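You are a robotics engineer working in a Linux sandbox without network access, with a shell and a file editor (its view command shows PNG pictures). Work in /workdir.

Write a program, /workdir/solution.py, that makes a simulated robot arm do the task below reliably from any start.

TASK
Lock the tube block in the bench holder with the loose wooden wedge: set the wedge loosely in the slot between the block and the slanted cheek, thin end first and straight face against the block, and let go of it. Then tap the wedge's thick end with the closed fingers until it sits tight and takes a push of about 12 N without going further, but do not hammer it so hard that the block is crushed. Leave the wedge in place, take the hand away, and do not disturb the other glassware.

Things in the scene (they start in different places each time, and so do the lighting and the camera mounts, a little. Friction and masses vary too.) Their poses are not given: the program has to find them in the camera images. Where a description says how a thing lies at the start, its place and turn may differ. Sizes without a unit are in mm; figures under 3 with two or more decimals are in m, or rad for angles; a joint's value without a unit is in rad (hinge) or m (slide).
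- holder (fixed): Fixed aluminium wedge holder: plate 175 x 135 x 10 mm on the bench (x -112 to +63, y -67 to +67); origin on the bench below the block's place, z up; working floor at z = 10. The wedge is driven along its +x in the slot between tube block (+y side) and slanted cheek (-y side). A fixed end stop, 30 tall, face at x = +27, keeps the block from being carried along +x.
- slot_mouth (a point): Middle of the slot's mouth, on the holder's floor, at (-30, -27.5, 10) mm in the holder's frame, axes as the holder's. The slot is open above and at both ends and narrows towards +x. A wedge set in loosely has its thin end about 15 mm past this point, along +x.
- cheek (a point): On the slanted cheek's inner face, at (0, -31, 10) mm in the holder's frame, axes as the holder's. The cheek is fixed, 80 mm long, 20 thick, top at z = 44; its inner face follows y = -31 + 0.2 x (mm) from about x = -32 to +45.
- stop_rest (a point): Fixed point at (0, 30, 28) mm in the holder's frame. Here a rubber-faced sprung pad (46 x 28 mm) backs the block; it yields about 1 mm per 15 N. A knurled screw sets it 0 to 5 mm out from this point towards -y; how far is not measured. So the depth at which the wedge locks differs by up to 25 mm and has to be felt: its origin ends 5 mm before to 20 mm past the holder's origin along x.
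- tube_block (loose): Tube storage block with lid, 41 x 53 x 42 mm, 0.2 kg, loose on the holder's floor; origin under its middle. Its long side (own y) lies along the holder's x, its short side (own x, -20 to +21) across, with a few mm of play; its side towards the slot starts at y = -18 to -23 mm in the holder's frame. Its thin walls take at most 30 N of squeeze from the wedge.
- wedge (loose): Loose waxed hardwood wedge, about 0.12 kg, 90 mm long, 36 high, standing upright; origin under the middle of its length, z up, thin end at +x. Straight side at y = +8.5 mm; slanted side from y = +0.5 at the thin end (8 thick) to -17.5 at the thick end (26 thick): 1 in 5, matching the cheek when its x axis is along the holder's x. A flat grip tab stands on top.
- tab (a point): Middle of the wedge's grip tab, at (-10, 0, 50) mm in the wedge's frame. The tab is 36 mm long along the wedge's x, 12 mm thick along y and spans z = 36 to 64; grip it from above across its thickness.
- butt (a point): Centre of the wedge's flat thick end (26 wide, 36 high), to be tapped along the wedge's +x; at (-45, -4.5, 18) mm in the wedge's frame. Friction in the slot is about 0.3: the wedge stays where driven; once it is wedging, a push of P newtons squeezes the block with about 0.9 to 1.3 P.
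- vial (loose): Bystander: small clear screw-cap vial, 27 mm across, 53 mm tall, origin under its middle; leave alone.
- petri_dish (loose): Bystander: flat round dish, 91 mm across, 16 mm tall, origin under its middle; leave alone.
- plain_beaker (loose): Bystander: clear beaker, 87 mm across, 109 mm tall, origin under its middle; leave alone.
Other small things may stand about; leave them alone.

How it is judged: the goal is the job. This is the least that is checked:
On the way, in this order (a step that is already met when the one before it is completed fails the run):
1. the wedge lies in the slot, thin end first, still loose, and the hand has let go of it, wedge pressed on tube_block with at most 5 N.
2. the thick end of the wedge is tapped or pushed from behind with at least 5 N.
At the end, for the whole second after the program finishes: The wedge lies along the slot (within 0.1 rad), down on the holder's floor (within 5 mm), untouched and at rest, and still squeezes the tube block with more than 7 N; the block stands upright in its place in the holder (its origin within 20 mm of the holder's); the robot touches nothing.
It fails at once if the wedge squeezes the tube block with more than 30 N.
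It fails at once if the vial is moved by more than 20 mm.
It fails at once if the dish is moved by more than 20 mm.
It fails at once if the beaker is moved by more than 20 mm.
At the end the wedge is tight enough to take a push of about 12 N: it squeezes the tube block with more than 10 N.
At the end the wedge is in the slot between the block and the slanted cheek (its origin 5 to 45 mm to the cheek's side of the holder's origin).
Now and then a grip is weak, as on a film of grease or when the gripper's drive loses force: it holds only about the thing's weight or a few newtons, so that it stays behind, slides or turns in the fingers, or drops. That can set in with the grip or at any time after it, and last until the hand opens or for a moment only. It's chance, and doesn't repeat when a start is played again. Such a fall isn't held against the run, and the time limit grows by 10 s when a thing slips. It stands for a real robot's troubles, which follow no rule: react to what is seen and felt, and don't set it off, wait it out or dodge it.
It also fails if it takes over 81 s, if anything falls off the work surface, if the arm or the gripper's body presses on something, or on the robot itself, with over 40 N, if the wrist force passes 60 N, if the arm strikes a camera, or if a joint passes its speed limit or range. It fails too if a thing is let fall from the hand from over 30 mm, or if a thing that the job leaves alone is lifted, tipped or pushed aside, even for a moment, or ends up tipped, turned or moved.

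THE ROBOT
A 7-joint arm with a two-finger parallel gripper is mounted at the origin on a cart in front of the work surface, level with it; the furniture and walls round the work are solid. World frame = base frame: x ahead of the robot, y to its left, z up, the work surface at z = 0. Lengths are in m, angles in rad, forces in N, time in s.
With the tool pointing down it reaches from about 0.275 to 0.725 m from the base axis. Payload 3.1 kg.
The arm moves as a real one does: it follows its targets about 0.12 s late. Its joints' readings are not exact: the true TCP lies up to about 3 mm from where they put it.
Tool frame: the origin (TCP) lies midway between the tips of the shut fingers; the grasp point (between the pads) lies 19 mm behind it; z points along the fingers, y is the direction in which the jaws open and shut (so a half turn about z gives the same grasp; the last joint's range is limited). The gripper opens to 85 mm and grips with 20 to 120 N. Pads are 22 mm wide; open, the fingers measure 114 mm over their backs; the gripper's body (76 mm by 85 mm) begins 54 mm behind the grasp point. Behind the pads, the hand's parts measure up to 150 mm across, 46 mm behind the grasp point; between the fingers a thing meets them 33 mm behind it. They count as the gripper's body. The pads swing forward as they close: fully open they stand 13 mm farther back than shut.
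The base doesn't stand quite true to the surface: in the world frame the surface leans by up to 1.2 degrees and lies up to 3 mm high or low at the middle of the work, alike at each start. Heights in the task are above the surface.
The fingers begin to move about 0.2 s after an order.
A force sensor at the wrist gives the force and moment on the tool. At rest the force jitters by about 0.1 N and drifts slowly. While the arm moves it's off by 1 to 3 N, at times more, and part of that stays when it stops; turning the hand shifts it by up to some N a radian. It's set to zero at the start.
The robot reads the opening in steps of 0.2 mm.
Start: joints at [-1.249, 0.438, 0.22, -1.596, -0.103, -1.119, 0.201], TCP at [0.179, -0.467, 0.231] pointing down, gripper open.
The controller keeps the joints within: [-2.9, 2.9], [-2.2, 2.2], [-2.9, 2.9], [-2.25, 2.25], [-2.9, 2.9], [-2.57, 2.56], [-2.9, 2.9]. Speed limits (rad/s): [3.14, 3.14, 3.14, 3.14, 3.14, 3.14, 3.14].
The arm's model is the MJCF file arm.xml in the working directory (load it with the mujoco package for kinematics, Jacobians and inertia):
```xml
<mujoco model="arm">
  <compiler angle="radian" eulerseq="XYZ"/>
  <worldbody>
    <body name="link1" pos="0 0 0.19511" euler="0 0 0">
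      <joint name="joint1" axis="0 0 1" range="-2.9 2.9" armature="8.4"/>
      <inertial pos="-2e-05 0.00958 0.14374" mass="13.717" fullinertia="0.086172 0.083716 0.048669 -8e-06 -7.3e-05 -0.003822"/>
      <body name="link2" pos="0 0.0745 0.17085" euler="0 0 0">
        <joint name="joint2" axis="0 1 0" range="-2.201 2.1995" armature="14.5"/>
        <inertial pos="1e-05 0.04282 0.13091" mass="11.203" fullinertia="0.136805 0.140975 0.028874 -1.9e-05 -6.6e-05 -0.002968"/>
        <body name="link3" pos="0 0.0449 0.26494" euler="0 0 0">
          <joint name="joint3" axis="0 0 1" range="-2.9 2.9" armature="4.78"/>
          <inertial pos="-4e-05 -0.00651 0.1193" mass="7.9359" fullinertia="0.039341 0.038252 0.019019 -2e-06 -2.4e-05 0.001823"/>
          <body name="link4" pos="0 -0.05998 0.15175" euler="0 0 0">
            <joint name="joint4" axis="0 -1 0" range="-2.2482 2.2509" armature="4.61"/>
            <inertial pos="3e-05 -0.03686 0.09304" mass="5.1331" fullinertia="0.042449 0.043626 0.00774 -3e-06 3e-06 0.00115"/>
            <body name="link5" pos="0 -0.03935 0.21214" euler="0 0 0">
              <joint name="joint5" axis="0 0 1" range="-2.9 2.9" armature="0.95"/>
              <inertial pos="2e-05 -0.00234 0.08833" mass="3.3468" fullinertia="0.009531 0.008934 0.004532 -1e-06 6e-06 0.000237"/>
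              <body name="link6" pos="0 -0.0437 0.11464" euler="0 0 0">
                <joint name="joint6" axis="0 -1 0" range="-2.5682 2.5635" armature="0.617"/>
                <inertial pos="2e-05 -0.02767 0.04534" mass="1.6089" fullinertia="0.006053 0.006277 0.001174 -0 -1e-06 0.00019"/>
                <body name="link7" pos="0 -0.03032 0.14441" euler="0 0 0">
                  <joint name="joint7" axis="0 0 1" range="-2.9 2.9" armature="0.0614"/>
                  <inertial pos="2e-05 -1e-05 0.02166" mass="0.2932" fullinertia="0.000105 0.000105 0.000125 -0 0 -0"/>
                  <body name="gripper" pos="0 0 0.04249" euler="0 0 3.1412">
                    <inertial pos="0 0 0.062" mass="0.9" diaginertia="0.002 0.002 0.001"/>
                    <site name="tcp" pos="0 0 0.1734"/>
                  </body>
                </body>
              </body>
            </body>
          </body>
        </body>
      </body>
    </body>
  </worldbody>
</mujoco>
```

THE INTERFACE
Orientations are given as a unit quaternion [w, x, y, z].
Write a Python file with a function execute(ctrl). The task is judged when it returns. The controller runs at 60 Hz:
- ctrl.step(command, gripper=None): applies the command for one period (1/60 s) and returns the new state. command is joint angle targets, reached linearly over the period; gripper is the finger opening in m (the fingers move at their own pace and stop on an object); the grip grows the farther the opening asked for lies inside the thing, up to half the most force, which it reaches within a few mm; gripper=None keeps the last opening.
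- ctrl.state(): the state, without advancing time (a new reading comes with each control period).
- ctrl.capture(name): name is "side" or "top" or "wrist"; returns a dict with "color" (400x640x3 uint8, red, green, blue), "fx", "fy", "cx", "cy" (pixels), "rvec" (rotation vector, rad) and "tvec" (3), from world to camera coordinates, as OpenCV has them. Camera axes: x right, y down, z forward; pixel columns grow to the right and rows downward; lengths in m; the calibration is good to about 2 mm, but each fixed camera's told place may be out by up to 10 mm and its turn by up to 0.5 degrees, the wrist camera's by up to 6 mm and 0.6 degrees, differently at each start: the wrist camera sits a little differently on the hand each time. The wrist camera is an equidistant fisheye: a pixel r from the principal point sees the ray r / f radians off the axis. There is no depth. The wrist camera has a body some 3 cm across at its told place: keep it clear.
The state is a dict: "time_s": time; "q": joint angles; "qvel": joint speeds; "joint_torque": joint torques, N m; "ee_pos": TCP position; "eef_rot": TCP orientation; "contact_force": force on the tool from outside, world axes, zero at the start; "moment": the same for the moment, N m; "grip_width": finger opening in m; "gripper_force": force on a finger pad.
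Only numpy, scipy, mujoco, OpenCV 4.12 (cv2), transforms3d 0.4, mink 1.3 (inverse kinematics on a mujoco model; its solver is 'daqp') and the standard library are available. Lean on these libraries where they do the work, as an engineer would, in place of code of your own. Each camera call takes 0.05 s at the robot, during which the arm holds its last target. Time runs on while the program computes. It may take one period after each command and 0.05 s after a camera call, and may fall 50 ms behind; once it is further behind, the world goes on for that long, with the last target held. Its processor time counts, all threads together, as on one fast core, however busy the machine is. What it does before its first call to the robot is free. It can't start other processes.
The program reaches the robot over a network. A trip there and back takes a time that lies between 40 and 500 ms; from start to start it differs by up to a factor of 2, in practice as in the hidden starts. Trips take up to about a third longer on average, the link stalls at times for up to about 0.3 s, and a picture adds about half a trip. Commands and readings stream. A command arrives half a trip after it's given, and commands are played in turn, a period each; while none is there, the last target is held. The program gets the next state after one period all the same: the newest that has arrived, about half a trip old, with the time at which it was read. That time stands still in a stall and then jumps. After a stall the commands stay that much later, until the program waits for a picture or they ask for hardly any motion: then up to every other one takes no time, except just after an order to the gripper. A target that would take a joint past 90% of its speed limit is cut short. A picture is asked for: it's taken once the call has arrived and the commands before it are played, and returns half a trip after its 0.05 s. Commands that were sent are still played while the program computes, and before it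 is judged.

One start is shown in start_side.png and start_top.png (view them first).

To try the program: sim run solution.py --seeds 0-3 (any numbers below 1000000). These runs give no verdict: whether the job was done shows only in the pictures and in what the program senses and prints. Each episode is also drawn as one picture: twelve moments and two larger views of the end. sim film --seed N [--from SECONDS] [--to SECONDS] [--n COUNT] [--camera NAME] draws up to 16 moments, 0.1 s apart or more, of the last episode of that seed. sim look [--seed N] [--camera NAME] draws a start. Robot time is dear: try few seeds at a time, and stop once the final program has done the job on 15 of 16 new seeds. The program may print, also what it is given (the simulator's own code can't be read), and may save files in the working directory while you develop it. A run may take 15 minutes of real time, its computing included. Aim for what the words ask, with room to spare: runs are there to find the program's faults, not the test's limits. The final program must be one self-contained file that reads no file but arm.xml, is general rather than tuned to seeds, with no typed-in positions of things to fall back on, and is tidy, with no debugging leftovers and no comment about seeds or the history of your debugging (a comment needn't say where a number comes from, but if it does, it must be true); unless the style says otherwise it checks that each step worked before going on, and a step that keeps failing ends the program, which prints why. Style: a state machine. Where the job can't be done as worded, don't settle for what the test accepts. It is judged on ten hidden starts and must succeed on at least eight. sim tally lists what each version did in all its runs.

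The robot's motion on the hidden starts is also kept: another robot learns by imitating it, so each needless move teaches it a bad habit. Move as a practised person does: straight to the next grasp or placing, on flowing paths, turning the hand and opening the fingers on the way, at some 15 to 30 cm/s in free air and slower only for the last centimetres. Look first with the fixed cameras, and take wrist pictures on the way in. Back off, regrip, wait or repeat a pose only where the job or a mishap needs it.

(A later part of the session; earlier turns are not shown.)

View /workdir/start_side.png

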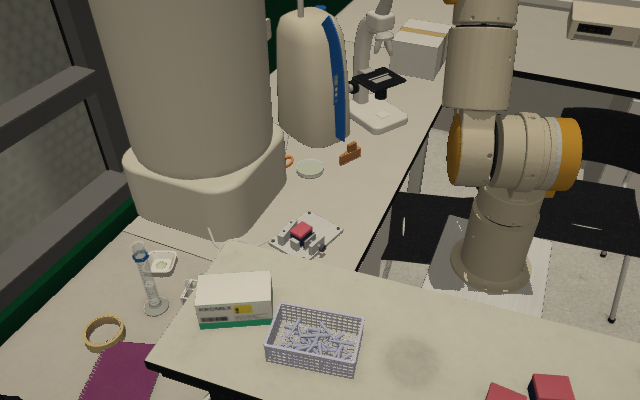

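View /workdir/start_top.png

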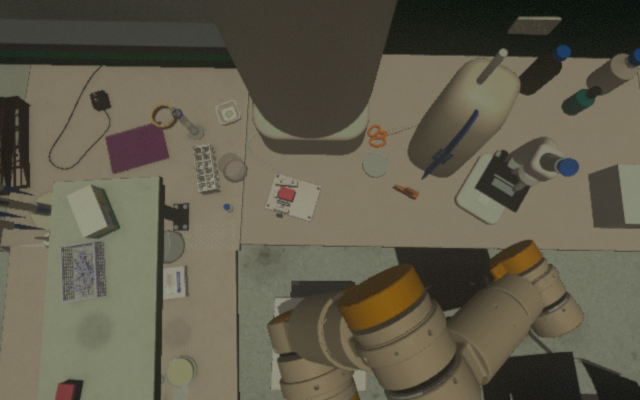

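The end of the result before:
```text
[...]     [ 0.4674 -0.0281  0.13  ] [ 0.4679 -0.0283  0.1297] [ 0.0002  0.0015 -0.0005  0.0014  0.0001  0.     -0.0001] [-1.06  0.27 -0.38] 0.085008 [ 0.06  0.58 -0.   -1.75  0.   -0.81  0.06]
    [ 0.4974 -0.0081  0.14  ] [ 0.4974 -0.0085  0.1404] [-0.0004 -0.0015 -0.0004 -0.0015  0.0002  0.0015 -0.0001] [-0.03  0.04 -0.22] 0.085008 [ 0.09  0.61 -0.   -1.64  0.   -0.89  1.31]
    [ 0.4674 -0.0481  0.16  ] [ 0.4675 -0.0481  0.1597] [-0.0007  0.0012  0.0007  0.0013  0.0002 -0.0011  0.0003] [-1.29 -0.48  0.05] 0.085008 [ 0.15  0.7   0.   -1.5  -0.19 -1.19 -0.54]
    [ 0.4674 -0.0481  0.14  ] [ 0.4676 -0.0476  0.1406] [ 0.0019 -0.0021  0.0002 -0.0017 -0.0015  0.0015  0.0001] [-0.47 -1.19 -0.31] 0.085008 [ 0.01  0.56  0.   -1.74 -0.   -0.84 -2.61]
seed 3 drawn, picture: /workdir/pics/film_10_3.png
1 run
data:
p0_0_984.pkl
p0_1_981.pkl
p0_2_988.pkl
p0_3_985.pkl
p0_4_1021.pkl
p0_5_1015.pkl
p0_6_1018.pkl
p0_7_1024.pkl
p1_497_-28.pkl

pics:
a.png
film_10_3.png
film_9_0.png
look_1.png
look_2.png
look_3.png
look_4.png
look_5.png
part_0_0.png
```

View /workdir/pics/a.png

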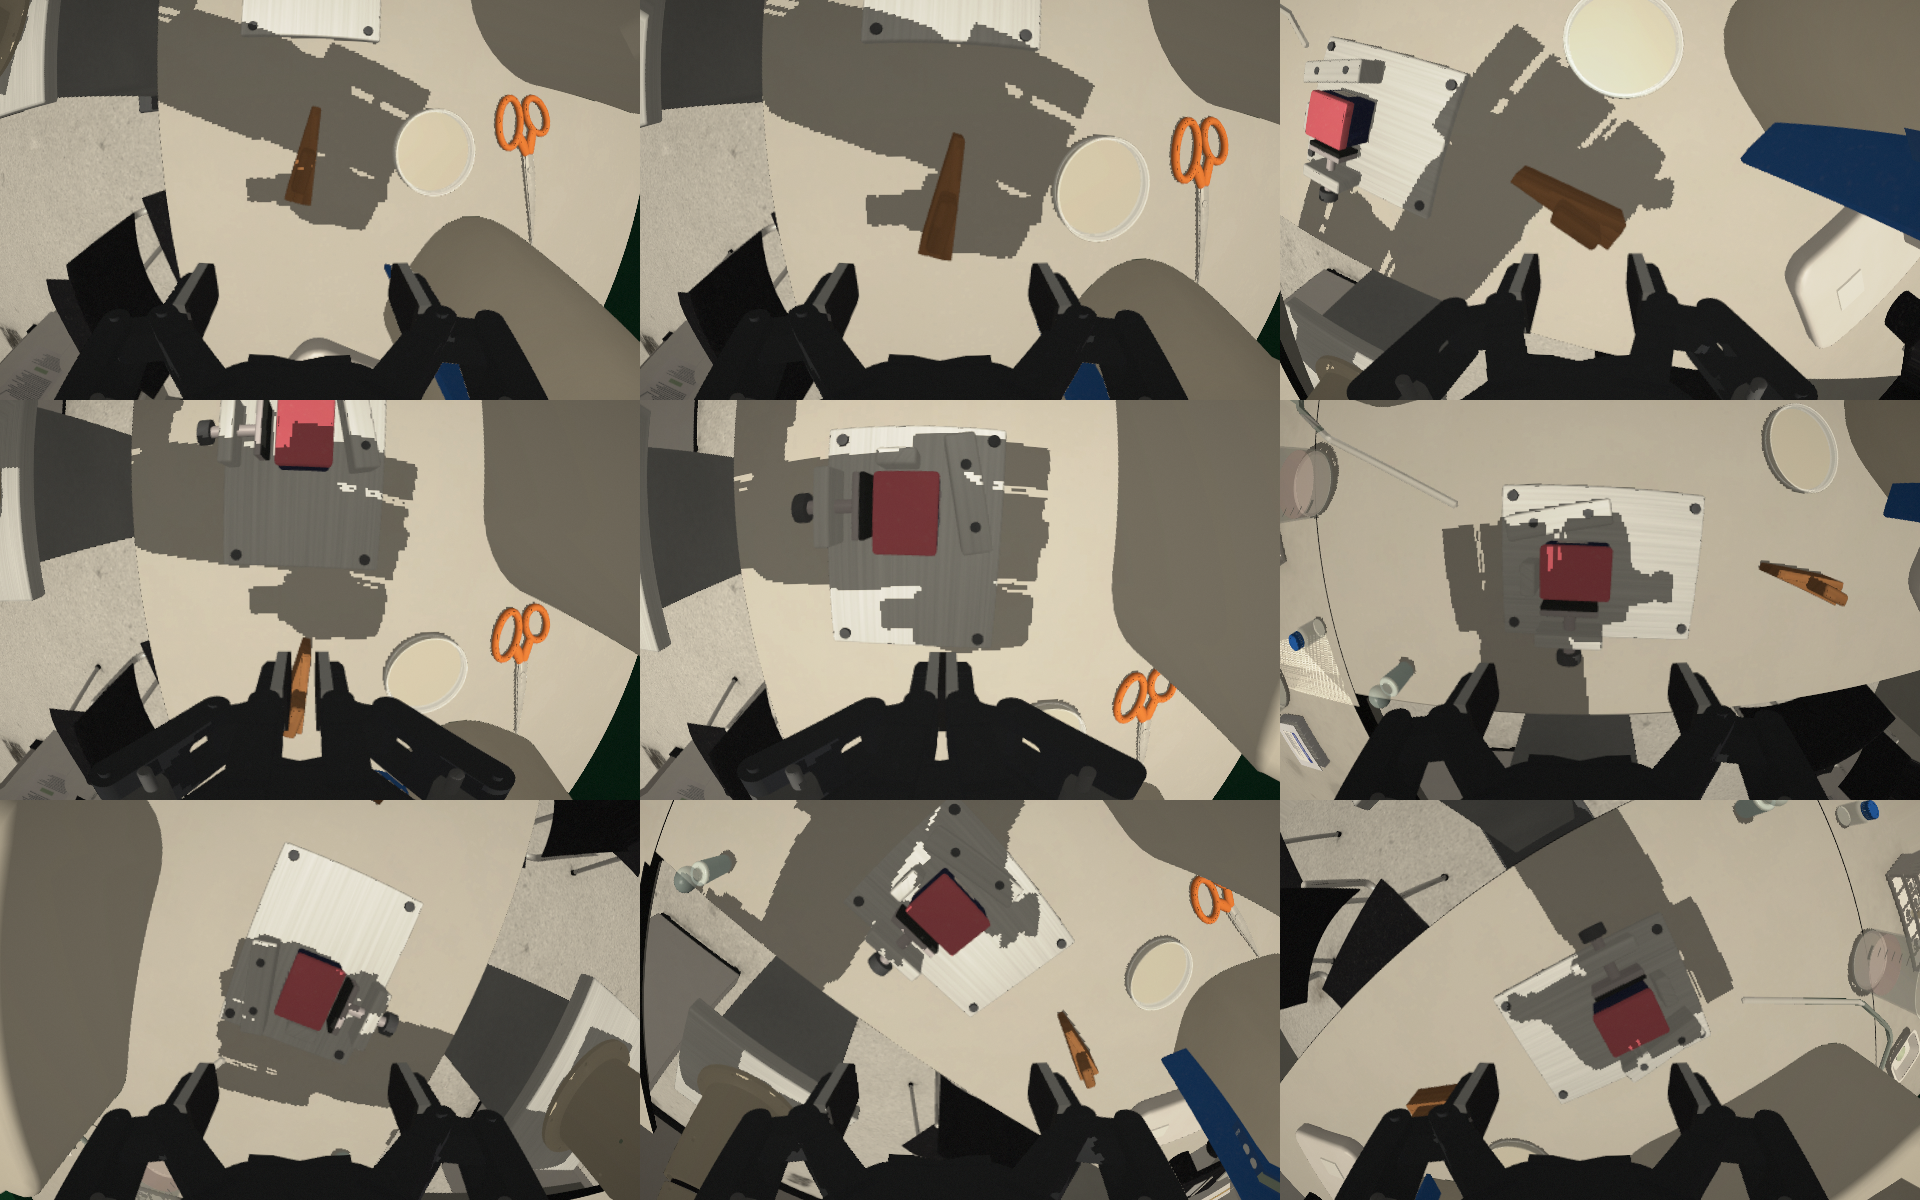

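```bash
cd /workdir; cat > ba.py <<'E'
import pickle,cv2,numpy as np
from scipy.spatial.transform import Rotation as R
from scipy.optimize import least_squares
np.set_printoptions(suppress=True,precision=4,linewidth=150)
d=pickle.load(open('data/p1_497_-28.pkl','rb'));P=d['pics']
# 0:(-x,+y) 1:(-x,-y) 2:(+x,+y) 3:(+x,-y) 4: cheek -x 5: cheek +x
cl={0:{0:(252,26),1:(368,31)},1:{0:(876,29),1:(1025,35)},2:{0:(1419,205),1:(1451,85),3:(1332,46),4:(1349,69),5:(1316,70)},
3:{0:(236,554),1:(364,559),4:(366,445)},4:{0:(845,633),1:(977,638),2:(843,439),3:(994,441),4:(975,527),5:(965,464)},
5:{0:(1681,628),1:(1695,508),2:(1510,621),3:(1513,495),4:(1588,513),5:(1533,523)},
6:{0:(409,906),1:(293,855),2:(339,1054),3:(230,1013),4:(260,962),5:(253,1010)},
7:{0:(973,1007),1:(1061,943),2:(858,901),3:(954,809),4:(999,885),5:(955,852)},
8:{0:(1504,1002),1:(1563,1094),2:(1657,929),5:(1677,1046),4:(1643,1066)}}
del cl[8][5]
obs=[]
for i,c in cl.items():
    g=cv2.cvtColor(P[i][0]['color'],cv2.COLOR_RGB2GRAY)
    bg=cv2.morphologyEx(g,cv2.MORPH_CLOSE,cv2.getStructuringElement(2,(17,17))).astype(float)
    r=1-g/bg
    for k,(u,v) in c.items():
        u%=640;v%=400
        Y,X=np.mgrid[:400,:640];w=(r>.3)&(np.hypot(X-u,Y-v)<8)
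        obs.append((i,k,X[w].mean(),Y[w].mean()))
def fish(c,p):
    rr=np.hypot(p[...,0],p[...,1]);th=np.arctan2(rr,p[...,2])
    return np.stack([c['fx']*th*p[...,0]/rr+c['cx'],c['fy']*th*p[...,1]/rr+c['cy']],-1)
def res(x):
    B=x[6:].reshape(6,3);o=[]
    for i,k,u,v in obs:
        c=P[i][0];p=R.from_rotvec(c['rvec']).apply(B[k])+c['tvec'];p=R.from_rotvec(x[:3]).apply(p)+x[3:6]
        o+=list(fish(c,p)-[u,v])
    return np.array(o)
x0=np.r_[np.zeros(6),.44,-.13,.01,.56,-.13,.01,.44,.03,.01,.56,.03,.01,.54,-.04,.04,.53,0,.04]
s=least_squares(res,x0,loss='soft_l1',f_scale=.5);x=s.x
print(np.degrees(x[:3]),x[3:6]*1e3,np.std(s.fun));B=x[6:].reshape(6,3);print(B*1e3)
print(np.c_[np.array(obs)[:,:2],s.fun.reshape(-1,2)].round(1).tolist())
ex=B[2]+B[3]-B[0]-B[1];ex/=np.linalg.norm(ex);ey=B[0]+B[2]-B[1]-B[3];ez=np.cross(ex,ey);ez/=np.linalg.norm(ez);ey=np.cross(ez,ex)
print('normal',ez);print(((B-B[:4].mean(0))@np.c_[ex,ey,ez])*1e3)
for p in P:
    c,s_=p[:2];Rm=R.from_rotvec(c['rvec']);C=-Rm.inv().apply(c['tvec']);T=R.from_quat(s_['eef_rot'],scalar_first=True)
    print(T.inv().apply(C-s_['ee_pos'])*1e3,np.degrees((T.inv()*Rm.inv()).as_rotvec()),s_['grip_width'])
pickle.dump(x,open('data/ba3.pkl','wb'))
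ims=[cv2.resize((255*(P[i][0]['color'][240:340,160:460]/255.)**.5).astype('u1'),None,fx=5,fy=5,interpolation=cv2.INTER_NEAREST) for i in (1,2,4)]
cv2.imwrite('pics/a.png',np.vstack(ims)[...,::-1])
E
python ba.py
```

View /workdir/pics/a.png

```text
[-0.0625 -0.2078 -0.3416] [ 0.6139  1.3725 -1.6273] 0.22800421113227667
[[ 438.4944 -117.501    11.9108]
 [ 548.6754 -123.131    11.3295]
 [ 446.4163   37.535    10.8577]
 [ 559.3761   31.8458   10.1908]
 [ 542.783   -31.2635   43.0678]
 [ 536.7152    9.1222   42.9179]]
[[0.0, 0.0, -0.1, 0.1], [0.0, 1.0, 0.0, -0.0], [1.0, 0.0, -0.1, 0.0], [1.0, 1.0, -0.0, 0.1], [2.0, 0.0, 0.2, -0.0], [2.0, 1.0, -0.3, -0.1], [2.0, 3.0, -0.0, -0.1], [2.0, 4.0, 0.1, 0.1], [2.0, 5.0, 0.1, -0.1], [3.0, 0.0, 0.0, -0.1], [3.0, 1.0, 0.0, -0.0], [3.0, 4.0, -0.1, 0.2], [4.0, 0.0, -0.2, -0.2], [4.0, 1.0, 0.0, -0.2], [4.0, 2.0, -0.1, -0.3], [4.0, 3.0, -0.1, -0.1], [4.0, 4.0, 0.0, -0.1], [4.0, 5.0, -0.0, 0.0], [5.0, 0.0, -0.3, -0.1], [5.0, 1.0, 0.1, 0.1], [5.0, 2.0, 0.3, 0.1], [5.0, 3.0, -0.0, 0.1], [5.0, 4.0, 0.0, 0.9], [5.0, 5.0, -0.3, 0.1], [6.0, 0.0, -0.1, -0.0], [6.0, 1.0, 0.1, -0.2], [6.0, 2.0, -0.1, -0.0], [6.0, 3.0, -0.1, -0.2], [6.0, 4.0, -0.1, -0.0], [6.0, 5.0, 0.0, -0.1], [7.0, 0.0, 0.0, 0.2], [7.0, 1.0, 0.1, -0.2], [7.0, 2.0, 0.1, 0.0], [7.0, 3.0, 0.0, 0.0], [7.0, 4.0, 0.3, -0.1], [7.0, 5.0, 0.1, 0.1], [8.0, 0.0, 0.0, 1.2], [8.0, 1.0, -0.2, -0.0], [8.0, 2.0, 0.0, -0.1], [8.0, 4.0, 0.9, 0.1]]
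normal [0.0059 0.0067 1.    ]
[[-78.1403  55.1609  -0.0174]
 [-77.1494 -55.1609   0.0174]
 [ 77.0953  56.5498   0.0174]
 [ 78.1944 -56.5498  -0.0174]
 [ 13.9733 -43.5919  32.3362]
 [ 53.9226 -35.1128  32.4214]]
[  79.8942    3.7381 -142.6756] [-14.4345 -14.4678  89.1806] 0.085376
[  80.0809    3.8271 -142.71  ] [-14.4179 -14.4388  89.1935] 0.085376
[  80.002     3.727  -142.3766] [-14.4187 -14.4627  89.1899] 0.04508
[  80.1091    3.8495 -142.7507] [-14.4143 -14.4399  89.1941] 0.01196
[  80.1389    3.7762 -142.6743] [-14.4115 -14.4411  89.1894] 0.0
[  80.1955    3.7986 -142.6197] [-14.4182 -14.4403  89.1945] 0.085008
[  80.1082    3.8832 -142.7825] [-14.4003 -14.4507  89.198 ] 0.085008
[  80.1326    3.8262 -142.628 ] [-14.4182 -14.4566  89.1967] 0.085008
[  80.1748    3.8789 -142.8005] [-14.4413 -14.4549  89.1561] 0.085008
```

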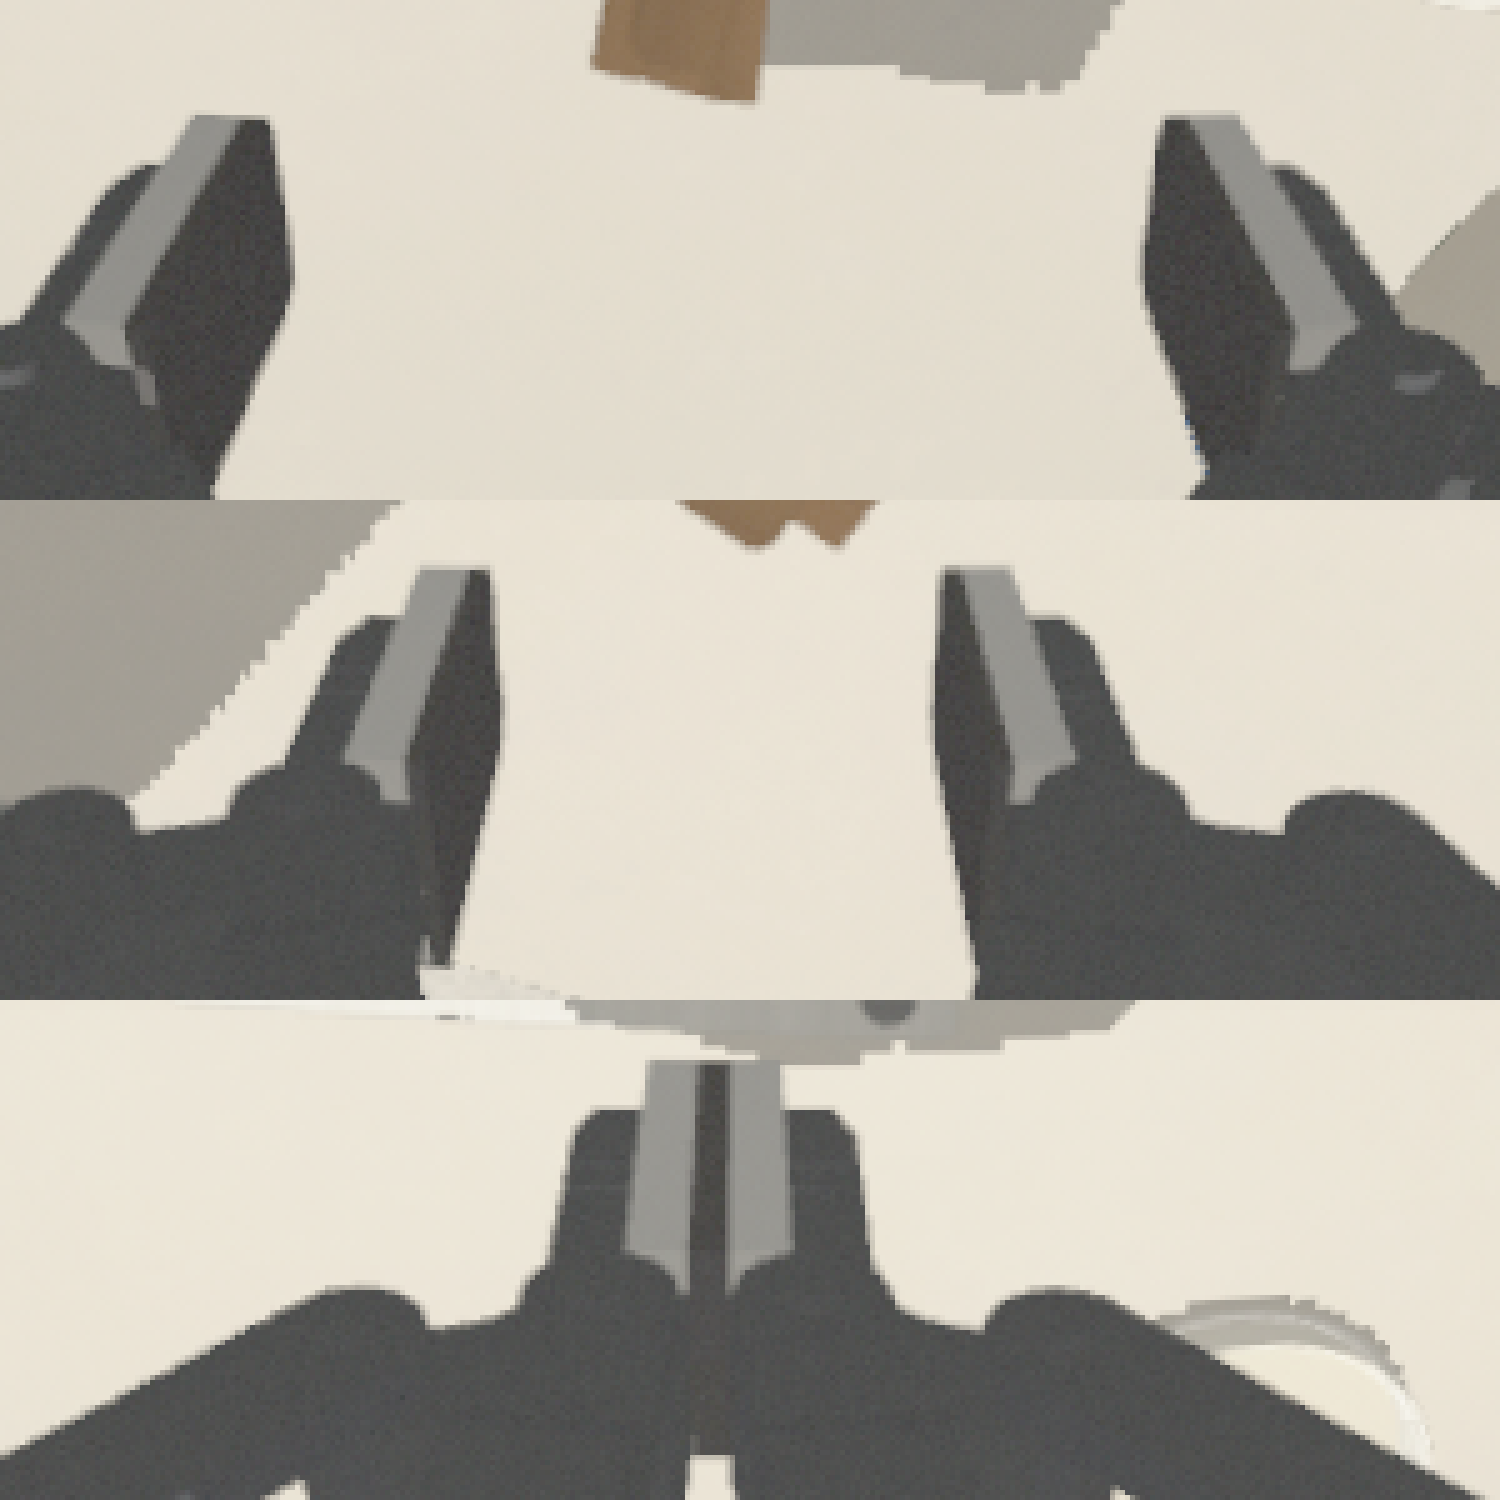

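```bash
cd /workdir; cat > v5.py <<'E'
exec(open('ba.py').read().split("print(np.degrees")[0])
B=x[6:].reshape(6,3)
ex=B[2]-B[0];ex/=np.linalg.norm(ex);ey=B[0]+B[2]-B[1]-B[3];ez=np.cross(ex,ey);ez/=np.linalg.norm(ez);ey=np.cross(ez,ex);M=np.c_[ex,ey,ez]
O=B[0]-M@np.array([-.102,.056,.011])
print((B-O)@M*1e3)
def pr(i,Pw):
    c=P[i][0];p=R.from_rotvec(c['rvec']).apply(Pw)+c['tvec'];p=R.from_rotvec(x[:3]).apply(p)+x[3:6];return fish(c,p)
def orth(i,z):
    X,Y=np.meshgrid(np.arange(-120,70,.2),np.arange(75,-75,-.2))
    uv=pr(i,(np.stack([X,Y,X*0+z],-1).reshape(-1,3)*1e-3)@M.T+O).reshape(*X.shape,2).astype('f4')
    o=cv2.remap(P[i][0]['color'],uv[...,0],uv[...,1],cv2.INTER_CUBIC);o=(255*(o/255.)**.7).astype('u1')
    f=lambda a,b:(int(round((a+120)*5)),int(round((75-b)*5)))
    if z==10:
        for a,b in [(-112,67.5),(63,67.5),(63,-67.5),(-112,-67.5),(-112,0),(63,0),(-25,67.5),(-25,-67.5)]: cv2.drawMarker(o,f(a,b),(255,0,0),0,14)
    else:
        for a in (-32,-10,10,30,45): cv2.drawMarker(o,f(a,-31+.2*a),(255,0,0),0,14)
        for a,b in [(27,0),(0,-18),(0,-23),(0,30)]: cv2.drawMarker(o,f(a,b),(0,255,0),0,14)
    return o
cv2.imwrite('pics/a.png',np.vstack([np.hstack([orth(5,10),orth(6,10)]),np.hstack([orth(5,44),orth(4,44)])])[...,::-1])
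L=d['log'];t=np.array([l[2]['time_s'] for l in L]);cp=np.array([l[1] for l in L]);ep=np.array([l[2]['ee_pos'] for l in L]);F=np.array([l[2]['contact_force'] for l in L])
for i in range(150,345,5): print(i,round(t[i],3),(cp[i]*1e3).round(1),(ep[i]*1e3).round(1),F[i].round(2))
E
python v5.py
```

View /workdir/pics/a.png

```text
[[-102.       56.       11.    ]
 [-101.9961  -54.3262   11.0348]
 [  53.2419   56.       11.    ]
 [  53.329   -57.1049   10.9652]
 [ -10.7663  -43.573    43.3331]
 [  29.2572  -35.4516   43.4093]]
150 2.858 [ 488.  -279.1  170. ] [ 486.9 -280.2  168.7] [-0.91 -1.1  -0.32]
155 2.942 [ 488.  -279.1  170. ] [ 487.8 -279.5  169. ] [-1.12 -1.11 -0.39]
160 3.025 [ 488.  -279.1  170. ] [ 488.  -279.6  169.5] [-1.5  -1.24  0.12]
165 3.108 [ 488.  -279.1  170. ] [ 487.9 -279.5  169.7] [-1.34 -0.82 -0.53]
170 3.192 [ 488.  -279.1  170. ] [ 487.9 -279.4  169.8] [-1.29 -0.8  -0.37]
175 3.875 [ 488.  -279.1  170. ] [ 488.  -279.   169.9] [-1.33 -1.21 -0.25]
180 3.958 [ 488.  -278.8  169.1] [ 488.  -279.   169.9] [-1.23 -1.07 -0.22]
185 4.042 [ 488.  -277.9  165.9] [ 488.  -279.   169.9] [-1.27 -1.22 -0.03]
190 4.125 [ 488.  -276.2  160.1] [ 488.  -278.9  169.9] [-1.55 -1.08 -0.09]
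195 4.208 [ 488.  -273.8  151.7] [ 488.3 -278.7  169.5] [-1.71 -0.81  0.28]
200 4.292 [ 488.  -270.9  141.5] [ 490.  -278.3  165.9] [-0.22 -1.34  0.85]
205 4.375 [ 488.  -267.8  130.6] [ 489.1 -275.9  158. ] [-1.23 -1.38  0.32]
210 4.458 [ 488.  -264.8  120.2] [ 488.3 -272.8  148.1] [-1.87 -0.89  0.37]
215 4.542 [ 488.  -262.3  111.4] [ 488.  -269.6  137.3] [-1.79 -0.22 -0.21]
220 4.625 [ 488.  -260.5  105. ] [ 487.9 -266.5  126.6] [-1.89 -0.66 -0.03]
225 4.708 [ 488.  -259.4  101.3] [ 487.7 -263.5  116.7] [-0.88 -0.46 -0.66]
230 4.792 [ 488.  -259.1  100.1] [ 487.6 -261.1  108.7] [-1.29 -0.77 -0.88]
235 4.875 [ 488.  -259.1  100. ] [ 487.6 -259.6  103.4] [-1.17 -0.18 -0.93]
240 4.958 [ 488.  -259.1  100. ] [ 487.8 -259.   100.9] [-1.47 -0.89 -0.6 ]
245 5.042 [ 488.  -259.1  100. ] [ 488.1 -259.1  100.4] [-1.33 -0.87 -0.44]
250 5.125 [ 488.  -259.1  100. ] [ 488.4 -259.2  100.4] [-1.07 -0.84 -0.18]
255 5.208 [ 488.  -259.1  100. ] [ 488.3 -259.1  100.3] [-1.53 -1.03 -0.41]
260 5.892 [ 488.  -259.1  100. ] [ 488.1 -259.1  100.2] [-1.32 -0.68 -0.34]
265 5.975 [ 488.  -259.1  100.1] [ 488.1 -259.1  100.1] [-0.98 -0.96 -0.16]
270 6.058 [ 488.  -259.1  100.4] [ 487.9 -259.    99.8] [-1.64 -0.99 -0.17]
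275 6.142 [ 488.  -259.1  100.8] [ 487.9 -259.    99.8] [-1.24 -1.12 -0.33]
280 6.225 [ 488.  -259.1  101.6] [ 487.9 -259.    99.8] [-1.77 -0.85 -0.35]
285 6.308 [ 488.  -259.1  102.5] [ 487.9 -259.    99.8] [-1.67 -0.55 -0.08]
290 6.392 [ 488.  -259.1  103.6] [ 487.9 -259.    99.8] [-1.27 -0.49 -0.64]
295 6.475 [ 488.  -259.1  104.8] [ 487.9 -259.    99.8] [-1.58 -1.2  -0.05]
300 6.558 [ 488.  -259.1  106. ] [ 487.9 -259.    99.8] [-1.44 -0.57 -0.1 ]
305 6.642 [ 488.  -259.1  107.1] [ 487.1 -258.7   99.8] [-1.37  0.16  0.1 ]
310 6.725 [ 488.  -259.1  108.1] [ 486.2 -258.3   99.8] [-0.84  0.   -0.64]
315 6.808 [ 488.  -259.1  108.9] [ 485.7 -258.1  100.6] [-0.99 -0.12 -0.09]
320 6.892 [ 488.  -259.1  109.5] [ 485.4 -258.   101.5] [-1.07 -0.6  -1.07]
325 6.975 [ 488.  -259.1  109.8] [ 485.1 -257.9  102.4] [-1.06  0.22 -0.36]
330 7.058 [ 488.  -259.1  110. ] [ 484.8 -257.7  103. ] [-1.02 -0.15 -0.06]
335 7.142 [ 488.  -259.1  110. ] [ 485.1 -257.9  103.6] [-0.92  0.02 -0.81]
340 7.225 [ 488.  -259.1  110. ] [ 485.1 -257.9  103.9] [-0.81  0.16 -0.35]
```

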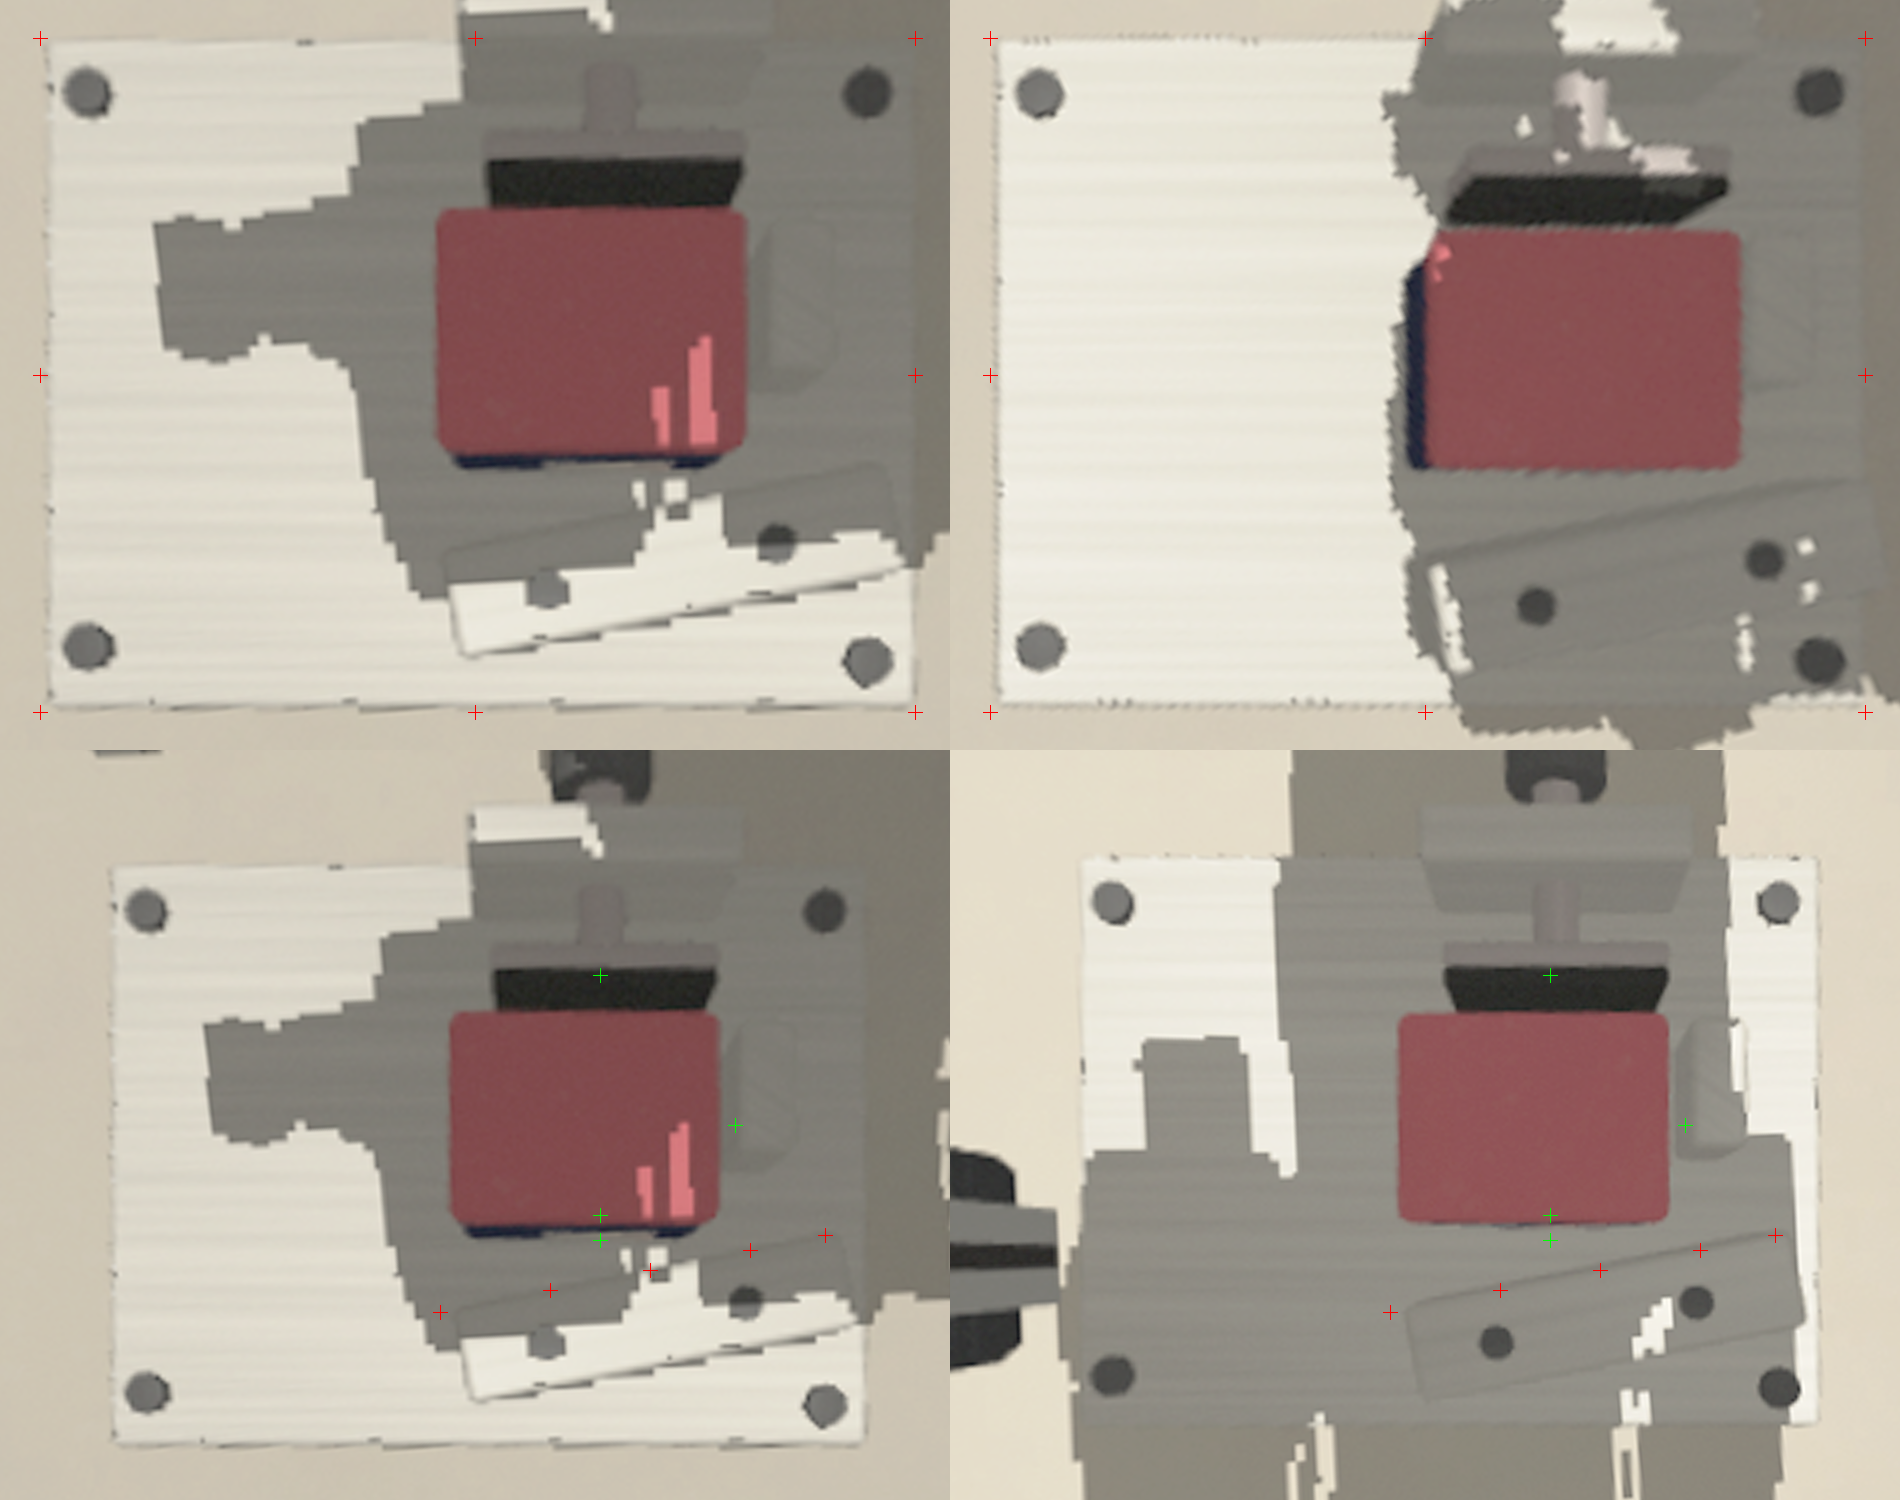

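```bash
cd /workdir; python -c "import matplotlib" ; cat > plot.py <<'E'
import cv2,numpy as np
COL=[(200,0,0),(0,150,0),(0,0,220),(0,150,200),(180,0,180),(150,150,0),(0,0,0)]
def plot(panels,fn='pics/a.png',W=1700,H=230):
    out=[]
    for title,t,Y in panels:
        Y=np.asarray(Y,float).reshape(len(t),-1);im=np.full((H,W,3),255,'u1');lo,hi=np.nanmin(Y),np.nanmax(Y);hi+=1e-9
        fx=lambda a:(60+(a-t[0])/(t[-1]-t[0])*(W-70));fy=lambda a:(H-15-(a-lo)/(hi-lo)*(H-30))
        for a in np.linspace(lo,hi,5): cv2.line(im,(60,int(fy(a))),(W,int(fy(a))),(225,)*3);cv2.putText(im,'%.3g'%a,(0,int(fy(a))),0,.4,0)
        if lo<0<hi: cv2.line(im,(60,int(fy(0))),(W,int(fy(0))),(150,)*3)
        for a in np.arange(np.ceil(t[0]),t[-1]): cv2.line(im,(int(fx(a)),0),(int(fx(a)),H),(225,)*3);cv2.putText(im,'%d'%a,(int(fx(a)),H-2),0,.4,0)
        for k in range(Y.shape[1]): cv2.polylines(im,[np.c_[fx(np.asarray(t)),fy(Y[:,k])].astype('i4')],False,COL[k%7],1,cv2.LINE_AA)
        cv2.putText(im,title,(70,14),0,.5,0);out.append(im)
    cv2.imwrite(fn,np.vstack(out))
E
cat > v6.py <<'E'
import pickle,numpy as np
from plot import plot
d=pickle.load(open('data/p1_497_-28.pkl','rb'));L=d['log']
t=np.array([l[2]['time_s'] for l in L]);qc=np.array([l[0] for l in L]);q=np.array([l[2]['q'] for l in L]);cp=np.array([l[1] for l in L]);ep=np.array([l[2]['ee_pos'] for l in L]);F=np.array([l[2]['contact_force'] for l in L]);tau=np.array([l[2]['joint_torque'] for l in L])
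for k in range(10,24): print(k,np.abs(q[k:]-qc[:-k]).mean(0).round(4))
k=17;n=np.arange(len(t)-k)/60
plot([('q err mrad (blue1 green2 red3 orange4 purple5 teal6)',n,1e3*(q[k:]-qc[:-k])[:,:6]),('qvel cmd',n,np.gradient(qc,axis=0)[:-k,:6]*60),('pos err',n,1e3*(ep[k:]-cp[:-k])),('F',n,F[k:]),('t-n',n,np.diff(t,prepend=t[0])[k:].clip(0,.1))])
E
python v6.py
```

View /workdir/pics/a.png

```text
10 [0.0071 0.0056 0.0018 0.0077 0.0033 0.0063 0.036 ]
11 [0.0055 0.0046 0.0016 0.0062 0.0026 0.005  0.0251]
12 [0.0039 0.0037 0.0014 0.0048 0.002  0.0037 0.0144]
13 [0.0024 0.0028 0.0013 0.0034 0.0014 0.0028 0.0057]
14 [0.0018 0.003  0.0012 0.0028 0.0012 0.0028 0.0095]
15 [0.0026 0.0033 0.001  0.0029 0.0014 0.0034 0.0196]
16 [0.0036 0.0038 0.001  0.0035 0.0018 0.0042 0.0304]
17 [0.0049 0.0044 0.0009 0.0045 0.0022 0.0051 0.0412]
18 [0.0062 0.005  0.0008 0.0057 0.0027 0.0062 0.0522]
19 [0.0076 0.0057 0.0008 0.0069 0.0033 0.0073 0.0632]
20 [0.009  0.0064 0.0008 0.0082 0.0038 0.0084 0.0742]
21 [0.0105 0.0072 0.0008 0.0096 0.0044 0.0096 0.0852]
22 [0.0119 0.0079 0.0007 0.0109 0.0049 0.0108 0.0963]
23 [0.0134 0.0087 0.0007 0.0123 0.0055 0.012  0.1075]
Traceback (most recent call last):
  File "<string>", line 1, in <module>
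    import matplotlib
ModuleNotFoundError: No module named 'matplotlib'
```

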